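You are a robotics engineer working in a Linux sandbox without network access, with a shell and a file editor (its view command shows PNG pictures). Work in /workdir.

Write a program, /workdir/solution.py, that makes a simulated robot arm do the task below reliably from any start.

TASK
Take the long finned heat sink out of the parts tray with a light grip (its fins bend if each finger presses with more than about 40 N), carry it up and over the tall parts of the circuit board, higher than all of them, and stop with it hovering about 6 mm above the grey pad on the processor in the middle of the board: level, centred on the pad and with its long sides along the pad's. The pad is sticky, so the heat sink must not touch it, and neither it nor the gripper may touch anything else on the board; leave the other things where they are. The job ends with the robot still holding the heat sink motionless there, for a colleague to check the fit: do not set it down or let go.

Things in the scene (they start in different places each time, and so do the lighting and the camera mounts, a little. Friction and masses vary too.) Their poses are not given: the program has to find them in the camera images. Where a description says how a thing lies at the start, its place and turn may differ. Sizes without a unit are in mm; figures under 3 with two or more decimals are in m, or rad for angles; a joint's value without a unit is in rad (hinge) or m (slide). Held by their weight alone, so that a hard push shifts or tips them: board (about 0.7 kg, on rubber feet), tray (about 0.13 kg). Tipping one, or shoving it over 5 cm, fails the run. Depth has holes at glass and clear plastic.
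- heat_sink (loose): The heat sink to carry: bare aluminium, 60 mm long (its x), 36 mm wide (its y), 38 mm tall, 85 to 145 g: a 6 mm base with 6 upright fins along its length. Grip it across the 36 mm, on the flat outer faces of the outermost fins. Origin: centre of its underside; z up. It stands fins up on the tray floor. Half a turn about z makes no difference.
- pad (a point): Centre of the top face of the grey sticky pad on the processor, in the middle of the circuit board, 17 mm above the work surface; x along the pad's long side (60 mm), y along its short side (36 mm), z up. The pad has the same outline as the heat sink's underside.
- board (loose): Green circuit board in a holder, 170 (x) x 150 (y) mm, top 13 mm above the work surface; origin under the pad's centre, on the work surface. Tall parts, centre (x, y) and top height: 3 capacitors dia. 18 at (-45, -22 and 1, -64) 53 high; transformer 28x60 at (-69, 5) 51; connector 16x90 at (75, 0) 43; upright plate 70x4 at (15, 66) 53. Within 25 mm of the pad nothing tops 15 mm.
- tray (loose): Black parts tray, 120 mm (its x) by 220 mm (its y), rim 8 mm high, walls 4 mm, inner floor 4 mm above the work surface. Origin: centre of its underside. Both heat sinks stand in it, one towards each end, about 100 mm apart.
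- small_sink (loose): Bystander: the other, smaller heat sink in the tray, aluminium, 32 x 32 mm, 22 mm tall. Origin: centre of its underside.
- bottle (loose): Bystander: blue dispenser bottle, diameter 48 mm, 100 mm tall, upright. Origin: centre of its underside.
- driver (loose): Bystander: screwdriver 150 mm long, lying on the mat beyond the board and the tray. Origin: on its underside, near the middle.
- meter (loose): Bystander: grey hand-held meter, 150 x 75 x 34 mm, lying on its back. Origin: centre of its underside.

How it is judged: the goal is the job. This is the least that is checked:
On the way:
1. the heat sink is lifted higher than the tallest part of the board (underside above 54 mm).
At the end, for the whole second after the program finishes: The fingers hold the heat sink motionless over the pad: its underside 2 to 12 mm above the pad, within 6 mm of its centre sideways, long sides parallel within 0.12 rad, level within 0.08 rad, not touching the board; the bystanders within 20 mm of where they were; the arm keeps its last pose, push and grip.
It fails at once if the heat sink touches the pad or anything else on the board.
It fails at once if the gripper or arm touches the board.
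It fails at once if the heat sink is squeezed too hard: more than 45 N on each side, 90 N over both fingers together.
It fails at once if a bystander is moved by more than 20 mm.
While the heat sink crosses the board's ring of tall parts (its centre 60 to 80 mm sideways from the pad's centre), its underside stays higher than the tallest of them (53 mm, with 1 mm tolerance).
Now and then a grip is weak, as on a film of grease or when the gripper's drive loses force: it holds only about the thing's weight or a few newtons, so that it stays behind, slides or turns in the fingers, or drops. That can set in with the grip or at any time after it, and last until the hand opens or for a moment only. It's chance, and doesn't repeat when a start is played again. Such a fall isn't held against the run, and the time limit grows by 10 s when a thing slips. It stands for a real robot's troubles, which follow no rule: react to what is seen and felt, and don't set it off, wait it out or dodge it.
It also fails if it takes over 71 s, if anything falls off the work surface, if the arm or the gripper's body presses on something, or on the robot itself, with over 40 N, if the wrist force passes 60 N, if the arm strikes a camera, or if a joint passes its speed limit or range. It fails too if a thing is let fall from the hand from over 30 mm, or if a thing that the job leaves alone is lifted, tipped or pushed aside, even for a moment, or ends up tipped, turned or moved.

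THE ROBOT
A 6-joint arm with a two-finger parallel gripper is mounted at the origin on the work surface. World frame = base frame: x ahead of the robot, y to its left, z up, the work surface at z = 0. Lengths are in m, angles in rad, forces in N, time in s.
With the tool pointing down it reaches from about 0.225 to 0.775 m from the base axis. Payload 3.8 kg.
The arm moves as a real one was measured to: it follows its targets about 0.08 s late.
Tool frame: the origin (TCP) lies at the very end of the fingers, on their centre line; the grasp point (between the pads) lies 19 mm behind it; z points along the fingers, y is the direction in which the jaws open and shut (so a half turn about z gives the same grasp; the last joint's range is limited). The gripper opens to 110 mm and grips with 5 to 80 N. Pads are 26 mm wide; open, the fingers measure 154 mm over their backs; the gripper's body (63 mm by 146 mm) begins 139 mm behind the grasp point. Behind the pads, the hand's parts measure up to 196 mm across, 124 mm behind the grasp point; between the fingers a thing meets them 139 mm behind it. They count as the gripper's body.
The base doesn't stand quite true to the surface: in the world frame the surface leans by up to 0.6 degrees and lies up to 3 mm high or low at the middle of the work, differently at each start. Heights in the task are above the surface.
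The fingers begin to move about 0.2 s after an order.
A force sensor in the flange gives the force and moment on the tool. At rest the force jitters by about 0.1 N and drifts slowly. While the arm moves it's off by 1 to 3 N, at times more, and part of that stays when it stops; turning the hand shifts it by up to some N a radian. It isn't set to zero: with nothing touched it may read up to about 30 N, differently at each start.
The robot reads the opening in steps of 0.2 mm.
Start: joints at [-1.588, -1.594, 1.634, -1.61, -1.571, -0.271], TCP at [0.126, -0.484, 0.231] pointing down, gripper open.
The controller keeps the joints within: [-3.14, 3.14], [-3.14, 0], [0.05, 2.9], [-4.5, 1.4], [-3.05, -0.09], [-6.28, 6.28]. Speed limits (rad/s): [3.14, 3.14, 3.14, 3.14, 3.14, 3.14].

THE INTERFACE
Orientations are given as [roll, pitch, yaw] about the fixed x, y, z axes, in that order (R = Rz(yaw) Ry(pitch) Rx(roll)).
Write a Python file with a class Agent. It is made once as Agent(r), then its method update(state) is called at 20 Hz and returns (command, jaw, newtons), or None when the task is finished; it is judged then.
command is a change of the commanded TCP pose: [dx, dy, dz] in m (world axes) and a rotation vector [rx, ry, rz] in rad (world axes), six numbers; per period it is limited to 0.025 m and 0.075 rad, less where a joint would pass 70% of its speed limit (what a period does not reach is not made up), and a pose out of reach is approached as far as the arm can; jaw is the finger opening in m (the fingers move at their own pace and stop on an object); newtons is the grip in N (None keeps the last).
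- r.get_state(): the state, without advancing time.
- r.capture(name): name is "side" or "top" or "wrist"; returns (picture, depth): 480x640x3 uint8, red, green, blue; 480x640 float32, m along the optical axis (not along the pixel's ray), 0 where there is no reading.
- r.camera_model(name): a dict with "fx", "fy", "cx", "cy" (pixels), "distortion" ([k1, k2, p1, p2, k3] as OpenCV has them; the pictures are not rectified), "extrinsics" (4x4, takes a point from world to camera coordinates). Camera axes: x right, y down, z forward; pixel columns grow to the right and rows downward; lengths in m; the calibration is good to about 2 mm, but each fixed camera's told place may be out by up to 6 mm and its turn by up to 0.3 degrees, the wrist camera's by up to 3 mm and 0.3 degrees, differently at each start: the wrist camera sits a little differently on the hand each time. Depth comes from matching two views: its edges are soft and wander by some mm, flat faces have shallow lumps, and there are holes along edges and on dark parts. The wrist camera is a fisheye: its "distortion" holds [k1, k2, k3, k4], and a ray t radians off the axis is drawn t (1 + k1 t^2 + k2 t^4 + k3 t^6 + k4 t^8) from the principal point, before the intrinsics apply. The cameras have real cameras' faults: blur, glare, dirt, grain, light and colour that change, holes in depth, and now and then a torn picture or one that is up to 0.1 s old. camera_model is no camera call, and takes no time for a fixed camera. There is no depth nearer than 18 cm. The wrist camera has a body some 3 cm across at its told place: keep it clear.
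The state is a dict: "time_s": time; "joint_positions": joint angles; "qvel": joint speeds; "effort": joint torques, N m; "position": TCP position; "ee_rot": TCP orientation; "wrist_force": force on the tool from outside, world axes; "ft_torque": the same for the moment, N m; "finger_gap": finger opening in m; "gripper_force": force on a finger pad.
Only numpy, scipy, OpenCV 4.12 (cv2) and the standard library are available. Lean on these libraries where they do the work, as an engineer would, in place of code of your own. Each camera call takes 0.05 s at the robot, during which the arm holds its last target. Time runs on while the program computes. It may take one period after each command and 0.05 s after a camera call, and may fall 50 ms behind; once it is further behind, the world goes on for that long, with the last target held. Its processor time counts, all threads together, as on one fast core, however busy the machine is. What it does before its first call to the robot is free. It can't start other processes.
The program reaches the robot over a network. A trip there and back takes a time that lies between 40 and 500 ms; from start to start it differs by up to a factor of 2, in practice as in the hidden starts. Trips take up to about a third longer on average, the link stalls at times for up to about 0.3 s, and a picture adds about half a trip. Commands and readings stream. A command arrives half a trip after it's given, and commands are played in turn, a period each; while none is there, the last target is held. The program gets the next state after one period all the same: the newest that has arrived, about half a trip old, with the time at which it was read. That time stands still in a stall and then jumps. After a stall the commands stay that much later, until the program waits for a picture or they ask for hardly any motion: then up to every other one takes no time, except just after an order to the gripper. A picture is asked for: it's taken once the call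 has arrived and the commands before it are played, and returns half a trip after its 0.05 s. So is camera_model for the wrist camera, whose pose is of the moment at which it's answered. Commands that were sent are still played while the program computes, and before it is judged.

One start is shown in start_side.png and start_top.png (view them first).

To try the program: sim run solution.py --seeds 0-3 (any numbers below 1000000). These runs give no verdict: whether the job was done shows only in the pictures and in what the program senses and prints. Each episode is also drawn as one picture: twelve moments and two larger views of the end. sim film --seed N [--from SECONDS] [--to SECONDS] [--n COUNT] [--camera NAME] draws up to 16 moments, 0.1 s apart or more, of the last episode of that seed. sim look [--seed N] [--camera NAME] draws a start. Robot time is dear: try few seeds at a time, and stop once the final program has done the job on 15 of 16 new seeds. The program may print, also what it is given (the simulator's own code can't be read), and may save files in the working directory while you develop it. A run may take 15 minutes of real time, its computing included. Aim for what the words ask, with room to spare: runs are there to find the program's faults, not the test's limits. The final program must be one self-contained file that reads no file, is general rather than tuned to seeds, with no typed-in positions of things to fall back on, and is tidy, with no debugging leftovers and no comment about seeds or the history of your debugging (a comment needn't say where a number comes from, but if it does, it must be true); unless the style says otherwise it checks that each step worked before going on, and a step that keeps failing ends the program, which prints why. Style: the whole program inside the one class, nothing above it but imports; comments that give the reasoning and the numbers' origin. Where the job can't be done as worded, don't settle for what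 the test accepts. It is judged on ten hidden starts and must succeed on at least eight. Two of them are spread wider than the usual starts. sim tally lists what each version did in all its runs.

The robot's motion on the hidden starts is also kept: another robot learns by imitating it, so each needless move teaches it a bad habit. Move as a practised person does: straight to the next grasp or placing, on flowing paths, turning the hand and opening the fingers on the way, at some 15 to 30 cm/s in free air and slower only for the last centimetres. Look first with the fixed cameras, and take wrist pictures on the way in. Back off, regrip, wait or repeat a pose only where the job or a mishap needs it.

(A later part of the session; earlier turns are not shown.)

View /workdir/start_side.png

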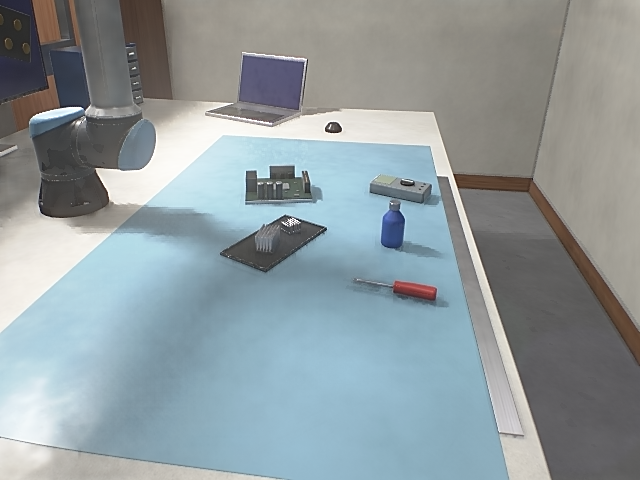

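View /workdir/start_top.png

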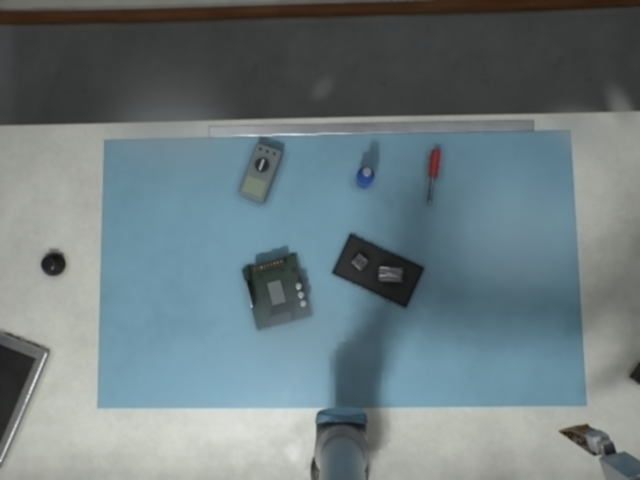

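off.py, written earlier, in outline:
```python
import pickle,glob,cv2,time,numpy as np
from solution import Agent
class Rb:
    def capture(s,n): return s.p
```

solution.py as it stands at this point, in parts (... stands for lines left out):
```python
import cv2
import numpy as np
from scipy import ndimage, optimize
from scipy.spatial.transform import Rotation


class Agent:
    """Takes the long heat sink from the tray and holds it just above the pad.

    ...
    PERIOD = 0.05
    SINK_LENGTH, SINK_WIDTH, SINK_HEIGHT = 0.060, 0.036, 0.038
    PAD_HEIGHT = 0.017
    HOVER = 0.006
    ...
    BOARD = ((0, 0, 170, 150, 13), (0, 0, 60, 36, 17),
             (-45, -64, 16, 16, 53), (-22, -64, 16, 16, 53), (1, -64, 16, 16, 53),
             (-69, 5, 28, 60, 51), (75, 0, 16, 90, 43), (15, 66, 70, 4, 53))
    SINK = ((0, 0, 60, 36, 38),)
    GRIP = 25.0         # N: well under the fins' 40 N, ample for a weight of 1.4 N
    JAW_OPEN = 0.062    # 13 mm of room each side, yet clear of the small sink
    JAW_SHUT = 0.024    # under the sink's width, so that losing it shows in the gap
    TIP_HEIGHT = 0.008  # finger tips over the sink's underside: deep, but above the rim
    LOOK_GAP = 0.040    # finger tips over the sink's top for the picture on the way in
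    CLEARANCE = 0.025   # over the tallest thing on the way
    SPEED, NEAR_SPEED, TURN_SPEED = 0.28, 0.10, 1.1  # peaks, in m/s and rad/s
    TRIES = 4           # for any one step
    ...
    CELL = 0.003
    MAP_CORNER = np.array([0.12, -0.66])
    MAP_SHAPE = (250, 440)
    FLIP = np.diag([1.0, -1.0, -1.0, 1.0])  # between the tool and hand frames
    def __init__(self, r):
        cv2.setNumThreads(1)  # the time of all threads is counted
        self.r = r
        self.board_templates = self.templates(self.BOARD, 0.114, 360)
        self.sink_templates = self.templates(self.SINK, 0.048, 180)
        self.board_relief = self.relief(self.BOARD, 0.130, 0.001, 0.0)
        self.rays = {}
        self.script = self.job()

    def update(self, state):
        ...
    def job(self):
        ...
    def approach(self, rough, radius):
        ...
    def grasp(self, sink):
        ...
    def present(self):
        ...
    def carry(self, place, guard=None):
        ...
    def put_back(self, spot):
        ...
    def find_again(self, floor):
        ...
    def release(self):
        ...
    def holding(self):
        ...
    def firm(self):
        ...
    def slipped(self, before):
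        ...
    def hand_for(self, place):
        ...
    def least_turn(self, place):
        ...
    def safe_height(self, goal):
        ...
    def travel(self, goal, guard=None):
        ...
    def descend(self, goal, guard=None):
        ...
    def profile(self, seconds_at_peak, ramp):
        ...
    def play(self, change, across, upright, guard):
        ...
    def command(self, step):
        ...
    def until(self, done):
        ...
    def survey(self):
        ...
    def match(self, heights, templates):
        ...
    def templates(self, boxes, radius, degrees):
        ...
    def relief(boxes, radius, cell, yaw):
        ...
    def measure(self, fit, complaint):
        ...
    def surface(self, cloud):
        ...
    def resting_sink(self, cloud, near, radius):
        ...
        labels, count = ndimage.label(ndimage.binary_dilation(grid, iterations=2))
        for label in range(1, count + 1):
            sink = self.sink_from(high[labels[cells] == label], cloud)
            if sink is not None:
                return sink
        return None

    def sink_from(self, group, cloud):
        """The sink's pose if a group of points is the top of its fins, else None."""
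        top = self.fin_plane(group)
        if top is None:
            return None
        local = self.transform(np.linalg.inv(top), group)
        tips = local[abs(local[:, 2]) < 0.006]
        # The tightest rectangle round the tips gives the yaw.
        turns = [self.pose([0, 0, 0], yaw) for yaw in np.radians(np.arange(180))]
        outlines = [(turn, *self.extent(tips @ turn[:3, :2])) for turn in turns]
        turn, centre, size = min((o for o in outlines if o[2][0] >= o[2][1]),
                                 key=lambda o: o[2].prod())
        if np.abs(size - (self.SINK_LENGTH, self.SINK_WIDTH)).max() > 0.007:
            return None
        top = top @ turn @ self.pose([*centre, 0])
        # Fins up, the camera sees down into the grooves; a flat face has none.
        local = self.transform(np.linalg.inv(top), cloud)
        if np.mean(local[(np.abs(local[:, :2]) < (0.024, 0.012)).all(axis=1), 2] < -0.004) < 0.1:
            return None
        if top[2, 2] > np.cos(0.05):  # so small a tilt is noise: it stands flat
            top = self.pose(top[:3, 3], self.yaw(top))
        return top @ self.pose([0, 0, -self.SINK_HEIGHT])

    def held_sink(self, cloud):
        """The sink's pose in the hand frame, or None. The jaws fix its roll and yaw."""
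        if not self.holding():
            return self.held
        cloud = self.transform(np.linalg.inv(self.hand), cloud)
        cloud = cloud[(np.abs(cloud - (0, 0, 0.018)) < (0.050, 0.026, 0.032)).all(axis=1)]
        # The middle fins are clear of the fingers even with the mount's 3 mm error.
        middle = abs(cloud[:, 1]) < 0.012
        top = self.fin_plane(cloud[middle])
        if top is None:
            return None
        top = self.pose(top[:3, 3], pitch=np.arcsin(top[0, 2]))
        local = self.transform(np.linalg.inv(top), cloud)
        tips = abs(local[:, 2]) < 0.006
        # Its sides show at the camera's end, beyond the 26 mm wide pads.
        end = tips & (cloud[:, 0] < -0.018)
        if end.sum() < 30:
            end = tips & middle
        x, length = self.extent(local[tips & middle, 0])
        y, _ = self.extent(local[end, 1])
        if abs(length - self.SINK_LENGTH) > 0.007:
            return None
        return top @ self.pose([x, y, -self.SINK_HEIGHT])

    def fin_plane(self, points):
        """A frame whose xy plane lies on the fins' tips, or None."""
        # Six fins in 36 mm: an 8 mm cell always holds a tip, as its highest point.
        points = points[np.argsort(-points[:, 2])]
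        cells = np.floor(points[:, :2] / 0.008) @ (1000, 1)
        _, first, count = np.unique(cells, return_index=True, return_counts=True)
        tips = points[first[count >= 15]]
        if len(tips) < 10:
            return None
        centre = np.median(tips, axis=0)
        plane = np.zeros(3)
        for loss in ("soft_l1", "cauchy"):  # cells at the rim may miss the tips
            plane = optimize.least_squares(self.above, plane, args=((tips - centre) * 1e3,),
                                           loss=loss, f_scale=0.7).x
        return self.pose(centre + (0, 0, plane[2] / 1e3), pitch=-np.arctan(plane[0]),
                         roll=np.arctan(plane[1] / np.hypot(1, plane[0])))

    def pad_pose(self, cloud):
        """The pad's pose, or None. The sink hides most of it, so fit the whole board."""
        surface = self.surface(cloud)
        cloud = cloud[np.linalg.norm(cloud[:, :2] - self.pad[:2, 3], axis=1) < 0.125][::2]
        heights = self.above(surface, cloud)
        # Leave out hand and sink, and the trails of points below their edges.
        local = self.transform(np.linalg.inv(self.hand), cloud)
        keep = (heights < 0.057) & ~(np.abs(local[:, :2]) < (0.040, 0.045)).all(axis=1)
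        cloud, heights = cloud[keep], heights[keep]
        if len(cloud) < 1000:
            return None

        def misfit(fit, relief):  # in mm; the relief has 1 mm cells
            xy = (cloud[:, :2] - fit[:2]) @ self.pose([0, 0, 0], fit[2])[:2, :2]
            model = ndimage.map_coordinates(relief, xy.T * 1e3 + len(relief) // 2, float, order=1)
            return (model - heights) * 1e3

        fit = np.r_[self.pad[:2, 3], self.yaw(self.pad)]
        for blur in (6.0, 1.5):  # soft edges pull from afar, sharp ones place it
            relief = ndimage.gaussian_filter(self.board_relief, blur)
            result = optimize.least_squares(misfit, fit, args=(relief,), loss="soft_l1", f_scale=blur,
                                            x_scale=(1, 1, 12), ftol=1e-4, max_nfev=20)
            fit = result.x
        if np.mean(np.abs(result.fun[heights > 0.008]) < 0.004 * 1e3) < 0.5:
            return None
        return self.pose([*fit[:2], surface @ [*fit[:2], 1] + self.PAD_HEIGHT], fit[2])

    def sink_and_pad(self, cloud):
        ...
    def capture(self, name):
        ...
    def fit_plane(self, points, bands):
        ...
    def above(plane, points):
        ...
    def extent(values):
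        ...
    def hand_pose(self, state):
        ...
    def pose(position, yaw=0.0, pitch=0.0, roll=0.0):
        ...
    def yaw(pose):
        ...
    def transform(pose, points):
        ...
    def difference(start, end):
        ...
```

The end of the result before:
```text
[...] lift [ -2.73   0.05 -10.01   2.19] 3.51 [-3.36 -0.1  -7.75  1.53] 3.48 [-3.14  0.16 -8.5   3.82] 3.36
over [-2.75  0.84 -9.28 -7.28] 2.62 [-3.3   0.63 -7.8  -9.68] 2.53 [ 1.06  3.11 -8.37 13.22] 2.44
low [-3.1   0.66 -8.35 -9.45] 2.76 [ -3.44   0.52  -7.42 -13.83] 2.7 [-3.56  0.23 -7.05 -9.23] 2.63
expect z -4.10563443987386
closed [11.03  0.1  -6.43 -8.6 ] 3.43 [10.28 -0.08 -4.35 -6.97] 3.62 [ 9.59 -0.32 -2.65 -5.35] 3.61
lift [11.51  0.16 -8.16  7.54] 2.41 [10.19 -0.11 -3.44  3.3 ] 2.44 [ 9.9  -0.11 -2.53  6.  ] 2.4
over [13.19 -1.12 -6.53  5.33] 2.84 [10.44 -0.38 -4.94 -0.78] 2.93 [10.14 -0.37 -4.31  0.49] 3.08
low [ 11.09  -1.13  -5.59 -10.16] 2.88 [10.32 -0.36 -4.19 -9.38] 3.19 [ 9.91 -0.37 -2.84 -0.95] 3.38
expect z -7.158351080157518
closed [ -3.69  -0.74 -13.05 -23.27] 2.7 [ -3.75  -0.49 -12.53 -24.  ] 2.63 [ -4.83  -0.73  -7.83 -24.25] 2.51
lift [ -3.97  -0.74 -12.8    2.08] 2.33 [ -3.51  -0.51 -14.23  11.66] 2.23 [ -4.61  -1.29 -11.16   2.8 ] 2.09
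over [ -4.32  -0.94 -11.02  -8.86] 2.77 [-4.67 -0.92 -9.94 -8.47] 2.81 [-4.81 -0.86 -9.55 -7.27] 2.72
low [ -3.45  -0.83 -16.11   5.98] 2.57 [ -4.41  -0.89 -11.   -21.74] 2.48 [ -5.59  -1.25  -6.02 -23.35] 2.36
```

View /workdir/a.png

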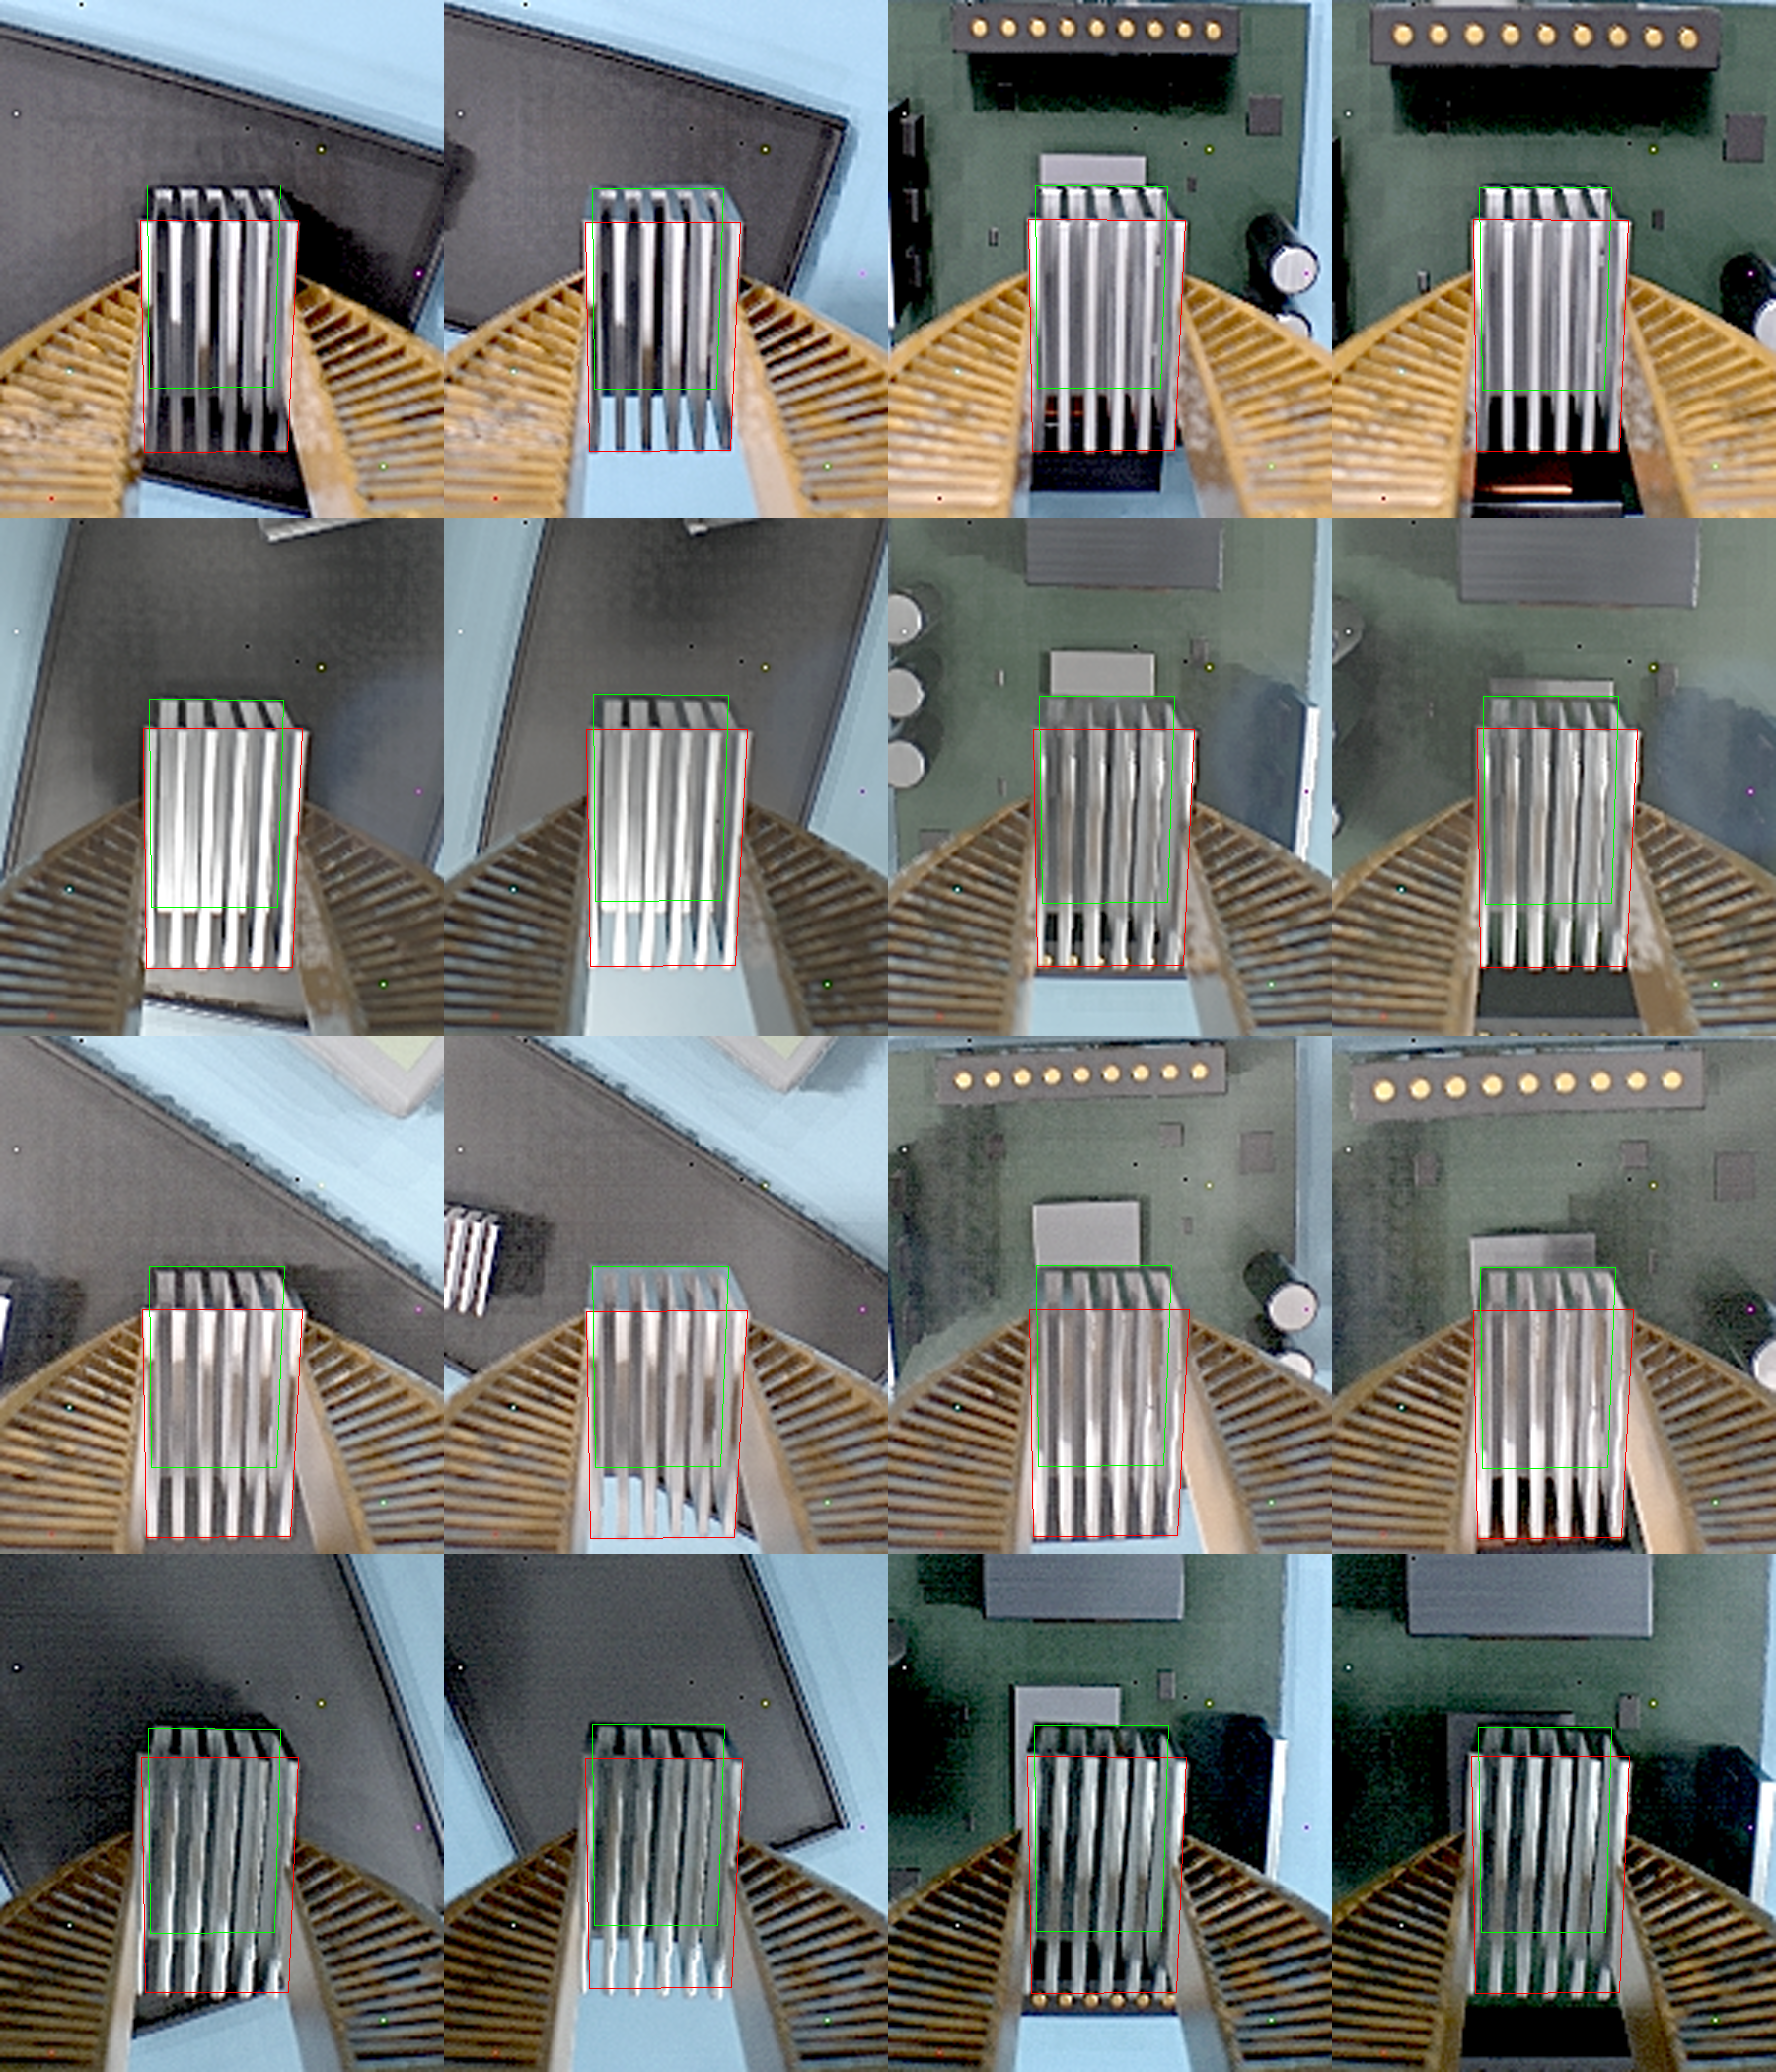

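```bash
cd /workdir; cat > e2.py <<'E'
from off import *
rows=[]
for f in sorted(glob.glob('d/q*.pkl')):
    D=pickle.load(open(f,'rb'));r=Rb();a=Agent(r);a.hand=a.hand_pose(D['st']);a.models={'top':D['top'][2],'wrist':D['wm']}
    a.mount=np.linalg.inv(D['wm']['extrinsics']@a.hand);a.lost_at=None;row=[]
    for tag,im,d,st in D['pics']:
        r.p=(im,d);a.state=st;a.hand=a.hand_pose(st);p=a.capture('wrist');c=a.transform(a.hand@a.mount,p);l=a.transform(a.mount,p)*1e3
        if tag in('pre','at'): z0=(a.surface(c)@[*a.hand[:2,3],1]+.004-a.hand[2,3])*1e3
        if tag not in('pre','over'):continue
        l[:,2]-=z0
        for ax,k,w in((0,abs(l[:,1])<12,550),(1,abs(l[:,0])<20,380)):
            o=np.full((340,w,3),255,np.uint8);q=l[k];u=(q[:,ax]*6+w/2).astype(int);v=(290-q[:,2]*6).astype(int);g=(u>=0)&(u<w)&(v>=0)&(v<340)
            for z in(0,6,38):o[290-z*6]=(0,0,255)
            for x,y in zip(u[g],v[g]):o[y:y+2,x:x+2]=0
            o[:,-1]=128;row.append(o)
    rows.append(np.hstack(row))
cv2.imwrite('a.png',np.vstack(rows))
E
python3 e2.py
```

View /workdir/a.png

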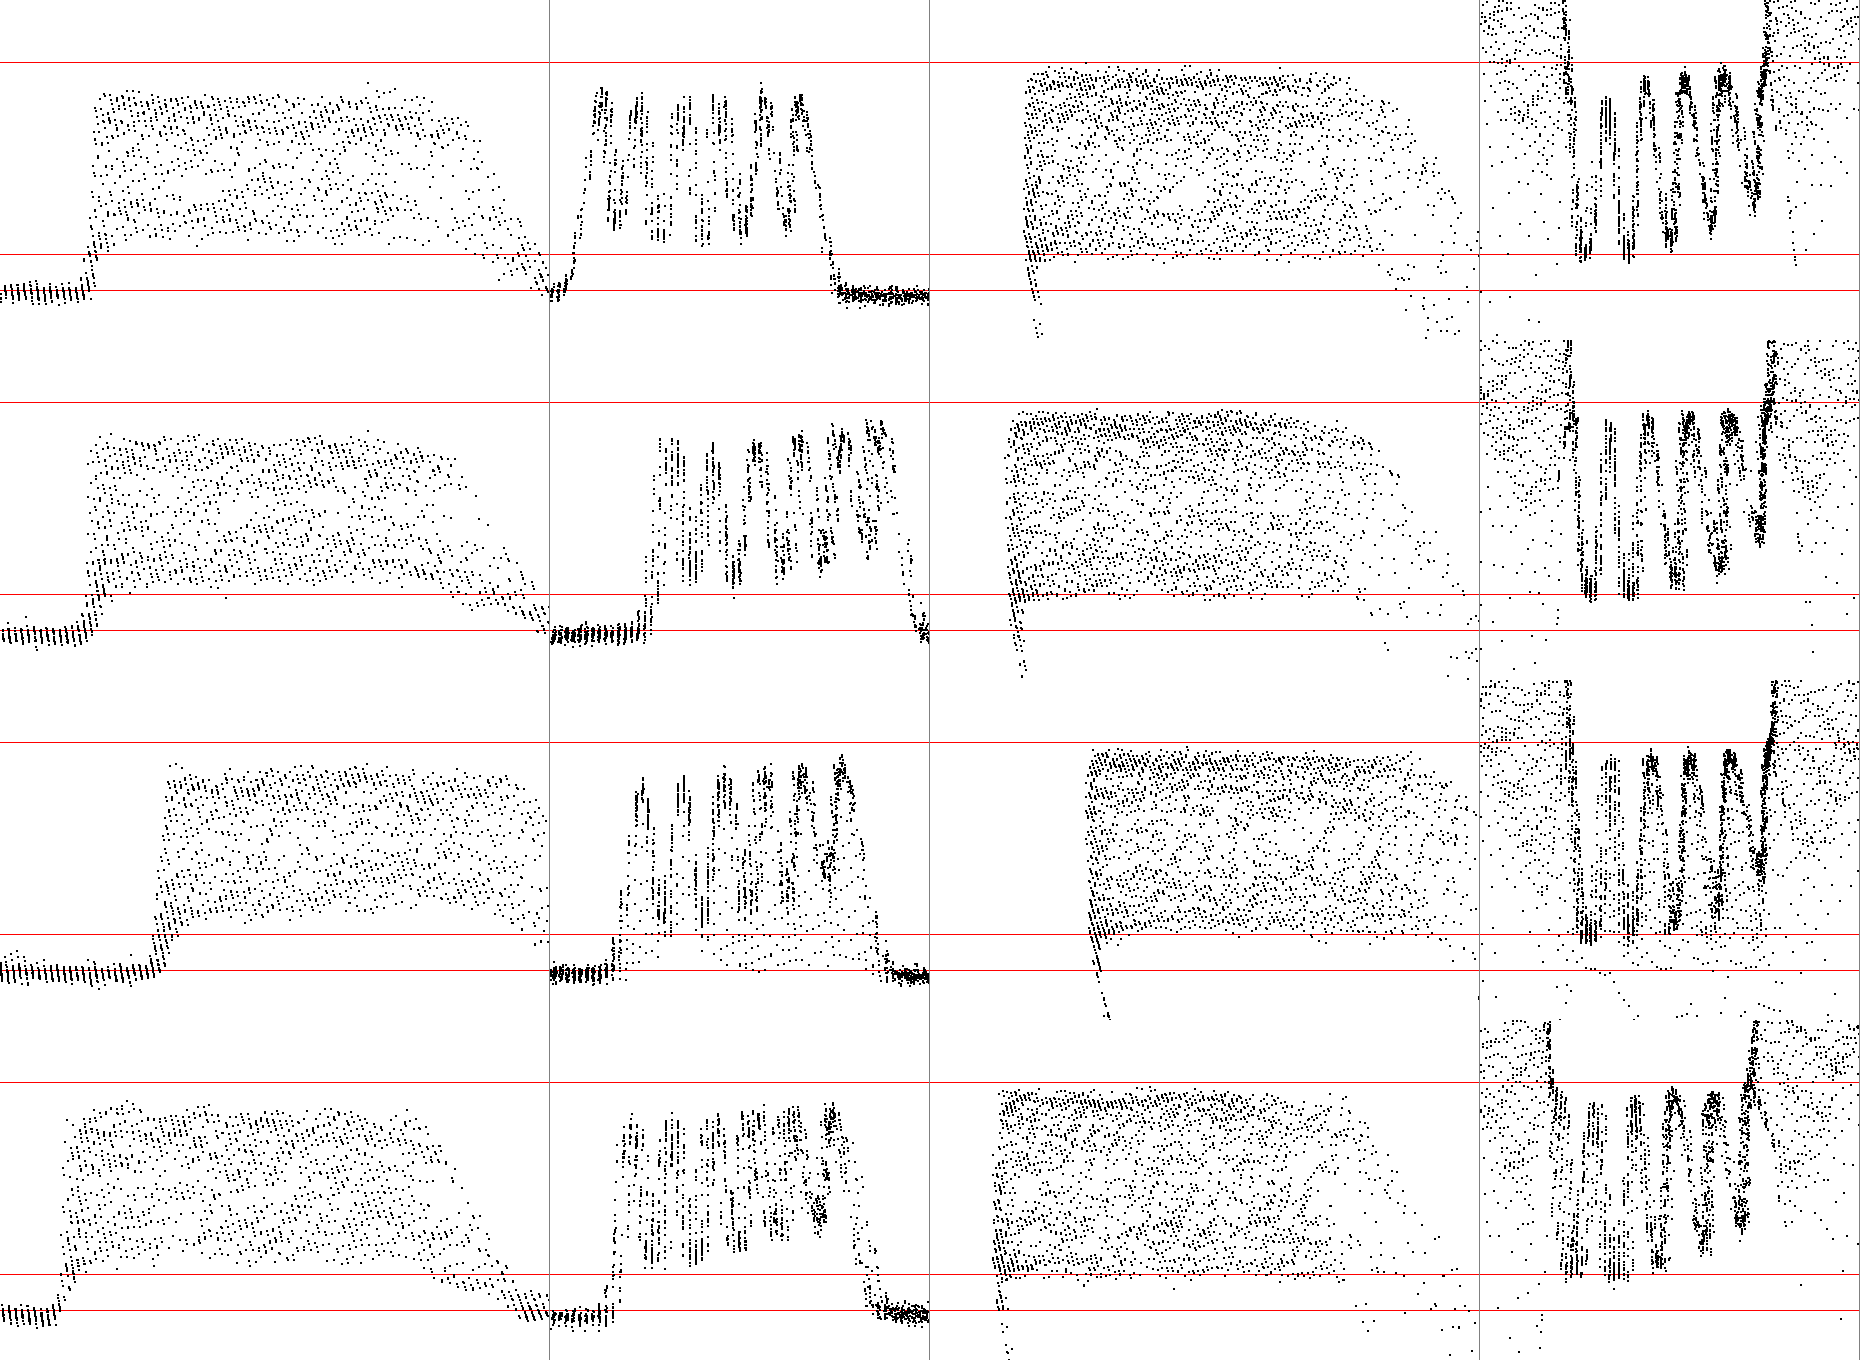

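```bash
cd /workdir; cat > ed.py <<'E'
s=open('solution.py').read()
a=s.index('    def sink_from(');b=s.index('    def pad_pose(')
s=s[:a]+'''    def sink_from(self, group, cloud):
        """The sink's pose if a group of points is the top of its fins, else None."""
        top = np.percentile(group[:, 2], 95)
        tips = group[group[:, 2] > top - 0.010]
        # The tightest rectangle round the tips gives the yaw.
        yaws = np.radians(np.arange(270))
        centres, sizes = self.extent(tips[:, :2] @ [np.cos(yaws), np.sin(yaws)])
        lengths, widths = sizes[:180], sizes[90:]
        best = np.argmin(np.where(lengths >= widths, lengths * widths, np.inf))
        if max(abs(lengths[best] - self.SINK_LENGTH), abs(widths[best] - self.SINK_WIDTH)) > 0.008:
            return None
        sink = self.pose([0, 0, 0], yaws[best]) @ self.pose([centres[best], centres[best + 90], 0])
        x, y, z = self.transform(np.linalg.inv(sink), cloud).T
        # Fins up, the camera sees down into the grooves; a flat face has none.
        if np.mean(z[(abs(x) < 0.024) & (abs(y) < 0.012)] < top - 0.005) < 0.1:
            return None
        # From this far the thin tips read about 5 mm low (measured), so the floor beside
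        # the sink tells its height better, unless it is propped up on something.
        sink[2, 3] = top + 0.005 - self.SINK_HEIGHT
        beside = z[(abs(x) < 0.040) & (abs(y) > 0.023) & (abs(y) < 0.040)]
        if len(beside) > 50 and abs(np.median(beside) - sink[2, 3]) < 0.004:
            sink[2, 3] = np.median(beside)
        return sink

    def held_sink(self, cloud):
        """The sink's pose in the hand frame, or None. The jaws fix its roll and yaw."""
        if not self.holding():
            return self.held
        cloud = self.transform(np.linalg.inv(self.hand), cloud)
        cloud = cloud[(np.abs(cloud - (0, 0, 0.010)) < (0.055, 0.026, 0.045)).all(axis=1)]
        # The middle fins are clear of the fingers even with the mount's 3 mm error.
        middle = abs(cloud[:, 1]) < 0.012
        if middle.sum() < 500:
            return None
        sink = self.pose([0, 0, np.percentile(cloud[middle, 2], 90) - self.SINK_HEIGHT])
        for _ in range(4):  # each round measures what is left in the last round's frame
            x, y, z = self.transform(np.linalg.inv(sink), cloud).T
            # The end towards the camera (-x) is crisp; depth smears the far one.
            end = np.percentile(x[middle & (z > 0.020)], 3)
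            along = end + np.arange(0.006, 0.042, 0.004)
            slices = [z[middle & (abs(x - at) < 0.002)] for at in along]
            if min(map(len, slices)) < 20:
                return None
            # Soft depth lowers the tips (38 mm) and raises the grooves' floors (6 mm),
            # so the line halfway between them, at 22 mm, is truer than either.
            floors, tips = np.transpose([np.percentile(part, (4, 96)) for part in slices])
            slope = stats.theilslopes((floors + tips) / 2, along)[0]
            centre = end + self.SINK_LENGTH / 2
            halfway = np.median((floors + tips) / 2 - slope * (along - centre))
            sideways, _ = self.extent(y[(x < end + 0.008) & (z > 0.020)])  # beyond the pads
            sink = (sink @ self.pose([centre, sideways, halfway], pitch=-np.arctan(slope))
                    @ self.pose([0, 0, -0.022]))
        return sink if 0.022 < np.median(tips - floors) < 0.036 else None

'''+s[b:]
s=s.replace('import ndimage, optimize','import ndimage, optimize, stats')
s=s.replace('''        self.board_relief = self.relief(self.BOARD, 0.130, 0.001, 0.0)
''','''        relief = self.relief(self.BOARD, 0.130, 0.001, 0.0)
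        self.board_reliefs = [(blur, ndimage.gaussian_filter(relief, blur)) for blur in (6.0, 1.5)]
''')
s=s.replace('''        for blur in (6.0, 1.5):  # soft edges pull from afar, sharp ones place it
            relief = ndimage.gaussian_filter(self.board_relief, blur)
''','''        for blur, relief in self.board_reliefs:  # soft edges pull from afar, sharp ones place it
''')
s=s.replace("< 0.125][::2]","< 0.125][::5]").replace("if len(cloud) < 1000:","if len(cloud) < 500:")
s=s.replace('''        if np.mean(np.abs(result.fun[heights > 0.008]) < 0.004 * 1e3) < 0.5:
            return None
        return self.pose([*fit[:2], surface @ [*fit[:2], 1] + self.PAD_HEIGHT], fit[2])
''','''        left = result.fun[heights > 0.008] / 1e3
        if len(left) < 200 or np.mean(np.abs(left) < 0.004) < 0.5:
            return None
        # What is left over is the board's own height against the mat's plane.
        height = surface @ [*fit[:2], 1] + self.PAD_HEIGHT - np.median(left[np.abs(left) < 0.004])
        return self.pose([*fit[:2], height], fit[2])
''')
open('solution.py','w').write(s)
E
python3 ed.py; python3 off.py; python3 -m cProfile -s tottime off.py | grep -A14 tottime
```

```text
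coarse [ 411.   -189.      4.29    0.      0.      0.  ] [558.   207.    18.52   0.     0.   628.32] 0.54791886 177
pre [ 411.2  -182.49    1.48    0.      0.   3106.69] floor [3.32] 0.07355347999999995
expect [  0.25  -6.51 -11.52  -0.01  -0.    34.91]
closed [  1.4   -0.21 -11.56   0.     1.79   0.  ]
lift [  0.21  -0.1  -11.74   0.    15.12   0.  ]
over [  1.02  -0.17 -11.52   0.    -3.78   0.  ] [553.11 205.82  17.57   0.     0.   621.14] 0.14037584999999986
low [  0.54  -0.38 -11.58   0.     7.89   0.  ] [553.76 205.91  17.56   0.     0.   625.92] 0.15942760000000034
coarse [ 648.    252.      4.03    0.      0.   1466.08] [ 525.   -147.     13.58    0.      0.     69.81] 0.64187452 134
pre [ 641.68  251.93    5.55    0.      0.   1553.34] floor [3.23] 0.08125944000000018
expect [-0.73  6.28 -7.44 -0.01 -0.01 87.26]
closed [-1.47  0.2  -7.37  0.   -6.3   0.  ]
lift [-1.82  0.62 -7.39  0.   -2.44  0.  ]
over [ -1.25   0.46  -7.3    0.   -12.83   0.  ] [ 521.79 -146.79   15.73    0.      0.     53.2 ] 0.14413205000000007
low [ -1.32   0.8   -7.13   0.   -12.22   0.  ] [ 521.75 -146.35   15.81    0.      0.     59.73] 0.14207710999999978
coarse [582.   126.     8.28   0.     0.   628.32] [ 567.   -213.     18.82    0.      0.      0.  ] 0.6630390500000001 141
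pre [573.25 118.87   7.9    0.     0.   628.32] floor [3.32] 0.07787122999999951
expect [11.27  0.62 -5.1  -0.01 -0.    0.01]
closed [11.53  0.24 -4.4   0.    2.31  0.  ]
lift [11.44  0.26 -4.19  0.   -7.75  0.  ]
over [10.84  0.12 -4.44  0.   11.79  0.  ] [ 559.52 -212.65   19.43    0.      0.    -26.3 ] 0.12979085
low [11.27  0.26 -4.41  0.    3.6   0.  ] [ 559.89 -213.22   19.74    0.      0.    -27.73] 0.15647706999999933
coarse [ 585.    -42.     -3.1     0.      0.   1535.89] [ 405.    171.     12.55    0.      0.   1047.2 ] 0.64556652 168
pre [ 585.72  -46.27    4.99    0.      0.   1448.62] floor [3.25] 0.07605943999999987
expect [ -4.25  -0.88  -8.01  -0.01  -0.   -87.26]
closed [-3.57 -0.79 -7.98  0.   -0.61  0.  ]
lift [ -3.62  -0.66  -7.89   0.   -15.6    0.  ]
over [ -3.35  -0.92  -7.61   0.   -13.01   0.  ] [ 412.06  161.61   19.64    0.      0.   1044.74] 0.14301854999999986
low [-4.1  -1.2  -8.16  0.    8.87  0.  ] [ 412.48  161.58   19.66    0.      0.   1040.27] 0.15701701000000057
   ncalls  tottime  percall  cumtime  percall filename:lineno(function)
      540    0.589    0.001    0.589    0.001 {matchTemplate}
       28    0.134    0.005    0.283    0.010 solution.py:438(capture)
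     7585    0.099    0.000    0.099    0.000 {method 'reduce' of 'numpy.ufunc' objects}
        1    0.091    0.091    0.091    0.091 {imwrite}
        4    0.074    0.019    0.074    0.019 {undistortPoints}
      140    0.050    0.000    0.050    0.000 solution.py:485(transform)
        4    0.047    0.012    0.836    0.209 solution.py:248(survey)
      623    0.046    0.000    0.046    0.000 {built-in method marshal.loads}
      397    0.045    0.000    0.045    0.000 {built-in method scipy.ndimage._nd_image.geometric_transform}
      544    0.040    0.000    0.061    0.000 solution.py:292(relief)
  120/117    0.039    0.000    0.041    0.000 {built-in method _imp.create_dynamic}
       16    0.036    0.002    0.175    0.011 solution.py:371(held_sink)
       92    0.029    0.000    0.031    0.000 _linalg.py:2442(lstsq)
     1112    0.029    0.000    0.029    0.000 {built-in method scipy.ndimage._nd_image.correlate1d}
```

```bash
cd /workdir; cat > tail.py <<'E'


import pickle, time
np.set_printoptions(precision=1,suppress=True,linewidth=170)
Base=Agent
class Agent(Base):
    def __init__(s,r):
        s.D={'log':[],'pics':[]}
        class P:
            get_state=staticmethod(r.get_state);camera_model=staticmethod(r.camera_model)
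            @staticmethod
            def capture(n):
                p=r.capture(n);s.D['pics'].append((n,*p,r.get_state()));return p
        super().__init__(P);s.last=None
    def v(s,P): return None if P is None else s.difference(np.eye(4),P)*1e3
    def update(s,st):
        o=super().update(st);s.D['log'].append((st,s.hand.copy(),s.jaw))
        k=(round(st['finger_gap']*1e3,1),round(st['gripper_force']))
        if s.jaw<.03 and k[0]<40 and k!=s.last: print('  t %.2f gap/force'%st['time_s'],k,st['position']*1e3)
        s.last=k
        if o is None:
            s.D.update(models=s.models,mount=s.mount,held=getattr(s,'held',None),pad=getattr(s,'pad',None),hand=s.hand)
            n='d/r%d.pkl'%time.time_ns();pickle.dump(s.D,open(n,'wb'));print(n)
        return o
    def match(s,*a):
        o=super().match(*a);print('  match %.2f'%o[0],o[1]*1e3,round(o[2],2));return o
    def resting_sink(s,*a):
        o=super().resting_sink(*a);print('  t %.2f rest'%s.state['time_s'],s.v(o));return o
    def held_sink(s,*a):
        o=super().held_sink(*a);print('  t %.2f held'%s.state['time_s'],s.v(o));return o
    def pad_pose(s,*a):
        o=super().pad_pose(*a);print('      pad',s.v(o),'hand z %.1f'%(s.hand[2,3]*1e3));return o
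E
cat solution.py tail.py > dev.py; sim run dev.py --seeds 4-11
```

```text
seed 4: ran (12.96 s, 0.26 s of it while the program computed)
  peaks (forces smoothed over 0.04 s; joint_speed as a share of its limit): {'wrist_N': 3.88, 'joint_speed': 0.25}
  printed:
      match 0.08 [ 567. -228.] 0.07
      match 0.14 [651. 195.] 1.61
      t 5.24 rest [ 651.   197.     5.7    0.     0.  1623.2]
      t 6.84 gap/force (36.8, 0) [651.  197.   13.7]
      t 6.90 gap/force (34.6, 25) [651.  197.   13.7]
      t 10.03 held [ 0.3 -0.6 -8.5  0.  -3.1  0. ]
          pad [ 570.8 -225.6   20.     0.     0.    47.1] hand z 86.0
      t 11.53 held [ 0.1 -0.4 -8.6  0.   1.8  0. ]
          pad [ 570.9 -226.1   20.     0.     0.    46.8] hand z 34.5
    Holding the heat sink 5.9 mm above the pad, 0.7 mm from its centre.
    d/r1799216390970796053.pkl
seed 5: ran (10.8 s, 0.38 s of it while the program computed)
  peaks (forces smoothed over 0.04 s; joint_speed as a share of its limit): {'wrist_N': 1.95, 'joint_speed': 0.18}
  printed:
      match 0.07 [450.  69.] 0.28
      match 0.11 [ 474. -237.] 0.0
      t 3.56 rest [ 477.5 -237.6    1.4    0.     0.   139.6]
      t 5.22 gap/force (34.6, 25) [ 477.5 -237.6    9.3]
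      t 7.88 held [ 0.3  0.  -8.4  0.  -1.2  0. ]
          pad [450.2  65.7  17.2   0.    0.  283.5] hand z 85.7
      t 9.32 held [ 0.6 -0.  -8.3  0.   0.6  0. ]
          pad [450.5  65.7  17.    0.    0.  277.4] hand z 31.5
    Holding the heat sink 6.3 mm above the pad, 0.6 mm from its centre.
    d/r1799216389326273341.pkl
seed 6: ran (13.07 s, 0.3 s of it while the program computed)
  peaks (forces smoothed over 0.04 s; joint_speed as a share of its limit): {'wrist_N': 2.1, 'joint_speed': 0.26}
  printed:
      match 0.07 [627. -93.] 0.42
      match 0.10 [567. 237.] 0.0
      t 5.34 rest [ 566.5  232.7    9.     0.     0.  3106.7]
      t 7.03 gap/force (34.4, 25) [566.5 232.7  17. ]
      t 9.94 held [  0.2   0.5  -7.6   0.  -17.7   0. ]
          pad [623.4 -88.8  21.4   0.    0.  380.4] hand z 88.1
      t 11.55 held [ 0.2  0.6 -7.8  0.   1.6  0. ]
          pad [624.1 -88.8  21.5   0.    0.  378.4] hand z 35.0
    Holding the heat sink 5.7 mm above the pad, 0.7 mm from its centre.
    d/r1799216391232403868.pkl
seed 7: ran (11.57 s, 0.32 s of it while the program computed)
  peaks (forces smoothed over 0.04 s; joint_speed as a share of its limit): {'wrist_N': 2.21, 'joint_speed': 0.19}
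  printed:
      match 0.08 [396. 255.] 0.21
      match 0.13 [ 594. -264.] 0.0
      t 3.73 rest [ 586.7 -258.5    5.     0.     0.  3019.4]
      t 5.29 gap/force (34.7, 25) [ 586.7 -258.5   13. ]
      t 8.74 held [-0.5 -0.3 -7.8  0.  -7.1  0. ]
          pad [394.2 257.1  21.2   0.    0.  212.9] hand z 87.6
      t 10.12 held [-0.2 -0.1 -7.8  0.   5.7  0. ]
          pad [395.  257.5  21.2   0.    0.  212.3] hand z 35.0
    Holding the heat sink 6.0 mm above the pad, 1.2 mm from its centre.
    d/r1799216390457252784.pkl
seed 8: ran (13.3 s, 0.35 s of it while the program computed)
  peaks (forces smoothed over 0.04 s; joint_speed as a share of its limit): {'wrist_N': 3.89, 'joint_speed': 0.3}
  printed:
      match 0.11 [ 639. -228.] 0.84
      match 0.16 [576. 153.] 0.0
      t 5.23 rest [569.7 155.3   5.3   0.    0.   87.3]
      t 6.98 gap/force (34.4, 25) [569.7 155.3  13.3]
      t 10.07 held [  0.3  -1.6  -8.5   0.  -18.9   0. ]
          pad [ 633.5 -224.3   18.8    0.     0.   858.7] hand z 89.5
      t 11.77 held [  0.3  -1.7  -8.4   0.  -15.9   0. ]
          pad [ 633.6 -223.9   18.9    0.     0.   856.2] hand z 33.4
    Holding the heat sink 6.1 mm above the pad, 0.3 mm from its centre.
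    d/r1799216398597734709.pkl
seed 9: ran (12.16 s, 0.37 s of it while the program computed)
  peaks (forces smoothed over 0.04 s; joint_speed as a share of its limit): {'wrist_N': 1.81, 'joint_speed': 0.29}
  printed:
      match 0.08 [471. 297.] 0.84
      match 0.15 [ 675. -195.] 1.61
      t 4.26 rest [ 660.1 -189.5    5.8    0.     0.  1640.6]
      t 5.84 gap/force (34.4, 25) [ 660.1 -189.5   13.8]
      t 9.27 held [ 0.4  0.  -8.7  0.  -0.8  0. ]
          pad [466.4 292.7  18.3   0.    0.  838.3] hand z 79.1
      t 10.68 held [ 0.3  0.5 -8.7  0.   9.1  0. ]
          pad [466.4 292.8  18.3   0.    0.  839.7] hand z 33.0
    Holding the heat sink 6.0 mm above the pad, 0.5 mm from its centre.
    d/r1799216399508520564.pkl
seed 10: ran (12.79 s, 0.32 s of it while the program computed)
  peaks (forces smoothed over 0.04 s; joint_speed as a share of its limit): {'wrist_N': 2.24, 'joint_speed': 0.26}
  printed:
      match 0.08 [ 516. -204.] 0.14
      match 0.20 [483.  99.] 1.75
      t 4.82 rest [ 483.   105.1    6.1    0.     0.  1675.5]
      t 6.57 gap/force (34.6, 25) [483.  105.1  14.1]
      t 9.64 held [ 0.3 -2.5 -8.5  0.  -2.1  0. ]
          pad [ 520.1 -204.6   18.     0.     0.   120.8] hand z 85.5
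      t 11.27 held [-0.  -2.  -8.5  0.  -3.9  0. ]
          pad [ 520.1 -204.6   18.1    0.     0.   123.4] hand z 32.5
    Holding the heat sink 6.0 mm above the pad, 0.7 mm from its centre.
    d/r1799216400159029496.pkl
seed 11: ran (12.03 s, 0.31 s of it while the program computed)
  peaks (forces smoothed over 0.04 s; joint_speed as a share of its limit): {'wrist_N': 1.97, 'joint_speed': 0.25}
  printed:
      match 0.09 [ 381. -231.] 0.0
      match 0.15 [492. 126.] 0.0
      t 4.57 rest [492.8 124.1   0.6   0.    0.   69.8]
      t 6.16 gap/force (34.9, 21) [492.8 124.1   8.6]
      t 6.22 gap/force (34.6, 25) [492.8 124.1   8.6]
      t 9.08 held [ 0.6 -0.1 -8.4  0.   4.4  0. ]
          pad [ 384.  -230.3   14.5    0.     0.   -16. ] hand z 83.4
      t 10.53 held [ 1.  -0.1 -8.4  0.   0.8  0. ]
          pad [ 384.1 -229.7   14.6    0.     0.   -17.8] hand z 28.9
    Holding the heat sink 5.9 mm above the pad, 0.8 mm from its centre.
    d/r1799216398598827559.pkl
seed 4 drawn, picture: /workdir/pics/film_18_4.png
seed 5 drawn, picture: /workdir/pics/film_18_5.png
seed 6 drawn, picture: /workdir/pics/film_18_6.png
seed 7 drawn, picture: /workdir/pics/film_18_7.png
seed 8 drawn, picture: /workdir/pics/film_18_8.png
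seed 9 drawn, picture: /workdir/pics/film_18_9.png
seed 10 drawn, picture: /workdir/pics/film_18_10.png
seed 11 drawn, picture: /workdir/pics/film_18_11.png
8 run
```

View /workdir/pics/film_18_9.png

```bash
cd /workdir; cat > chk.py <<'E'
from off import *
import sys
T=[]
a=Agent(Rb())
for f in sorted(glob.glob('d/r*.pkl'))[-int(sys.argv[1]):]:
    D=pickle.load(open(f,'rb'));L=D['log'];P=np.array([l[0]['position'] for l in L]);C=np.array([l[1][:3,3] for l in L]);F=np.array([l[0]['gripper_force'] for l in L])
    pad=D['pad'];r=np.linalg.norm(P[:,:2]-pad[:2,3],axis=1);u=P[:,2]-.0085-pad[2,3]+.017
    k=(F>5)&(r>.03)&(r<.14);v=np.diff(C,axis=0)*20
    print(f,'min underside near ring %.0f'%(u[k].min(initial=1)*1e3),'vmax %.2f amax %.1f Fmax %.1f'%(np.linalg.norm(v,axis=1).max(),np.linalg.norm(np.diff(v,axis=0)*20,axis=1).max(),F.max()),len(D['pics']))
    W=[p for p in D['pics'] if p[0]=='wrist']
    if len(W)<2: continue
    T.append(np.hstack([draw(im,a.hand_pose(st)@D['mount'],D['models']['wrist'],[(a.hand_pose(st)@D['held'],.038,(0,0,255)),(pad,0,(0,255,0))],2,(225,375,270,390)) for n,im,d,st in W[-2:]]))
while len(T)%4:T.append(T[0]*0)
cv2.imwrite('a.png',np.vstack([np.hstack(T[i:i+4]) for i in range(0,len(T),4)]))
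E
python3 chk.py 8
```

View /workdir/a.png

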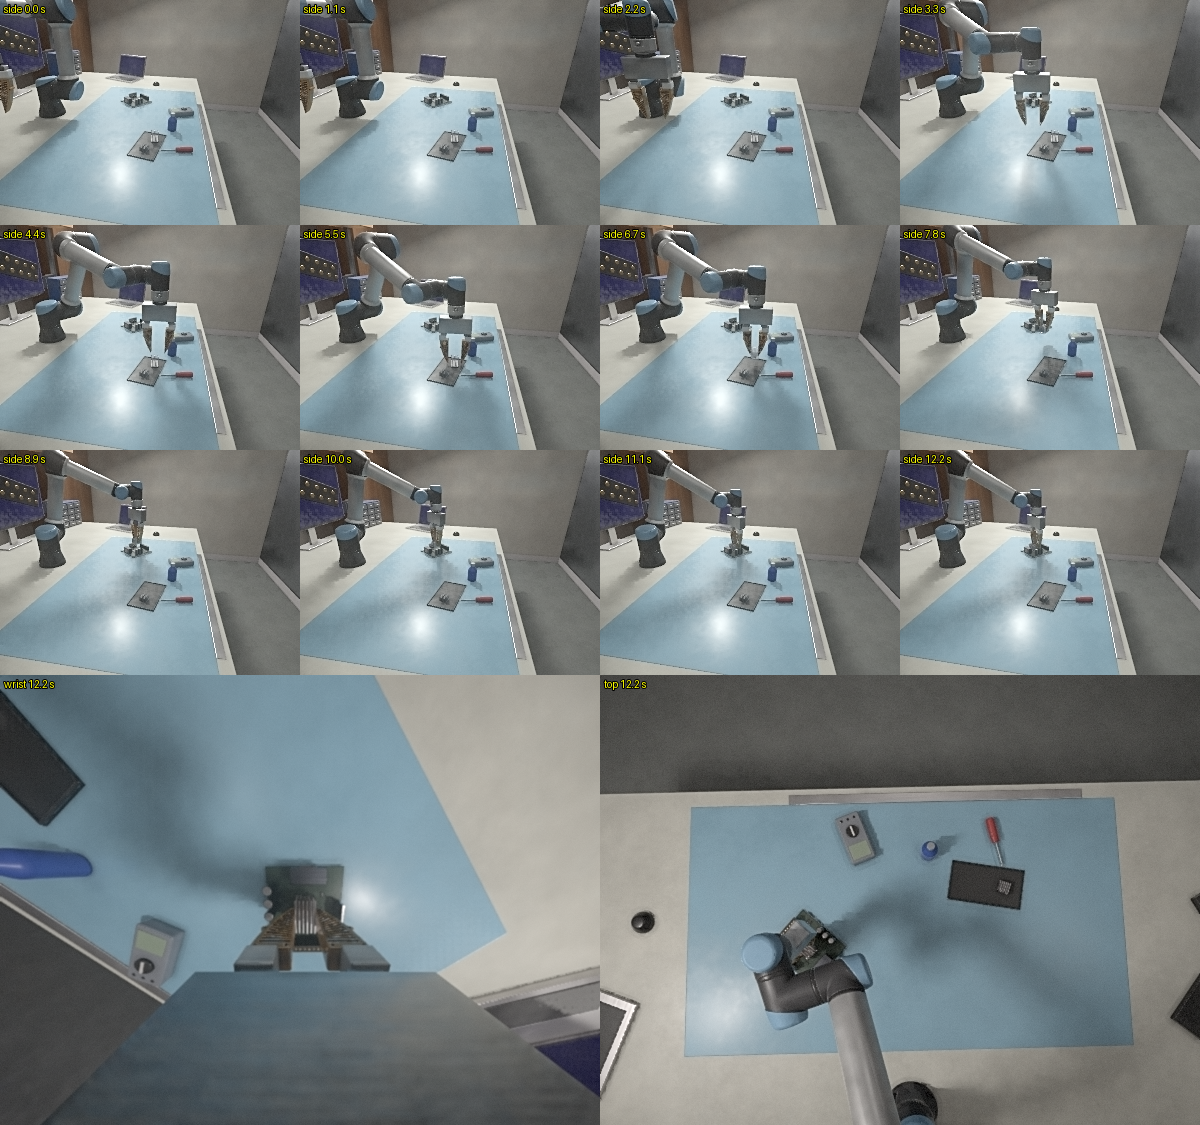

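```text
d/r1799216389326273341.pkl min underside near ring 77 vmax 0.27 amax 1.1 Fmax 25.2 4
d/r1799216390457252784.pkl min underside near ring 75 vmax 0.28 amax 1.1 Fmax 24.7 4
d/r1799216390970796053.pkl min underside near ring 74 vmax 0.28 amax 1.1 Fmax 25.0 4
d/r1799216391232403868.pkl min underside near ring 75 vmax 0.28 amax 1.1 Fmax 25.2 4
d/r1799216398597734709.pkl min underside near ring 79 vmax 0.28 amax 1.1 Fmax 25.0 4
d/r1799216398598827559.pkl min underside near ring 77 vmax 0.28 amax 1.1 Fmax 25.0 4
d/r1799216399508520564.pkl min underside near ring 69 vmax 0.28 amax 1.1 Fmax 25.2 4
d/r1799216400159029496.pkl min underside near ring 76 vmax 0.28 amax 1.0 Fmax 25.2 4
```

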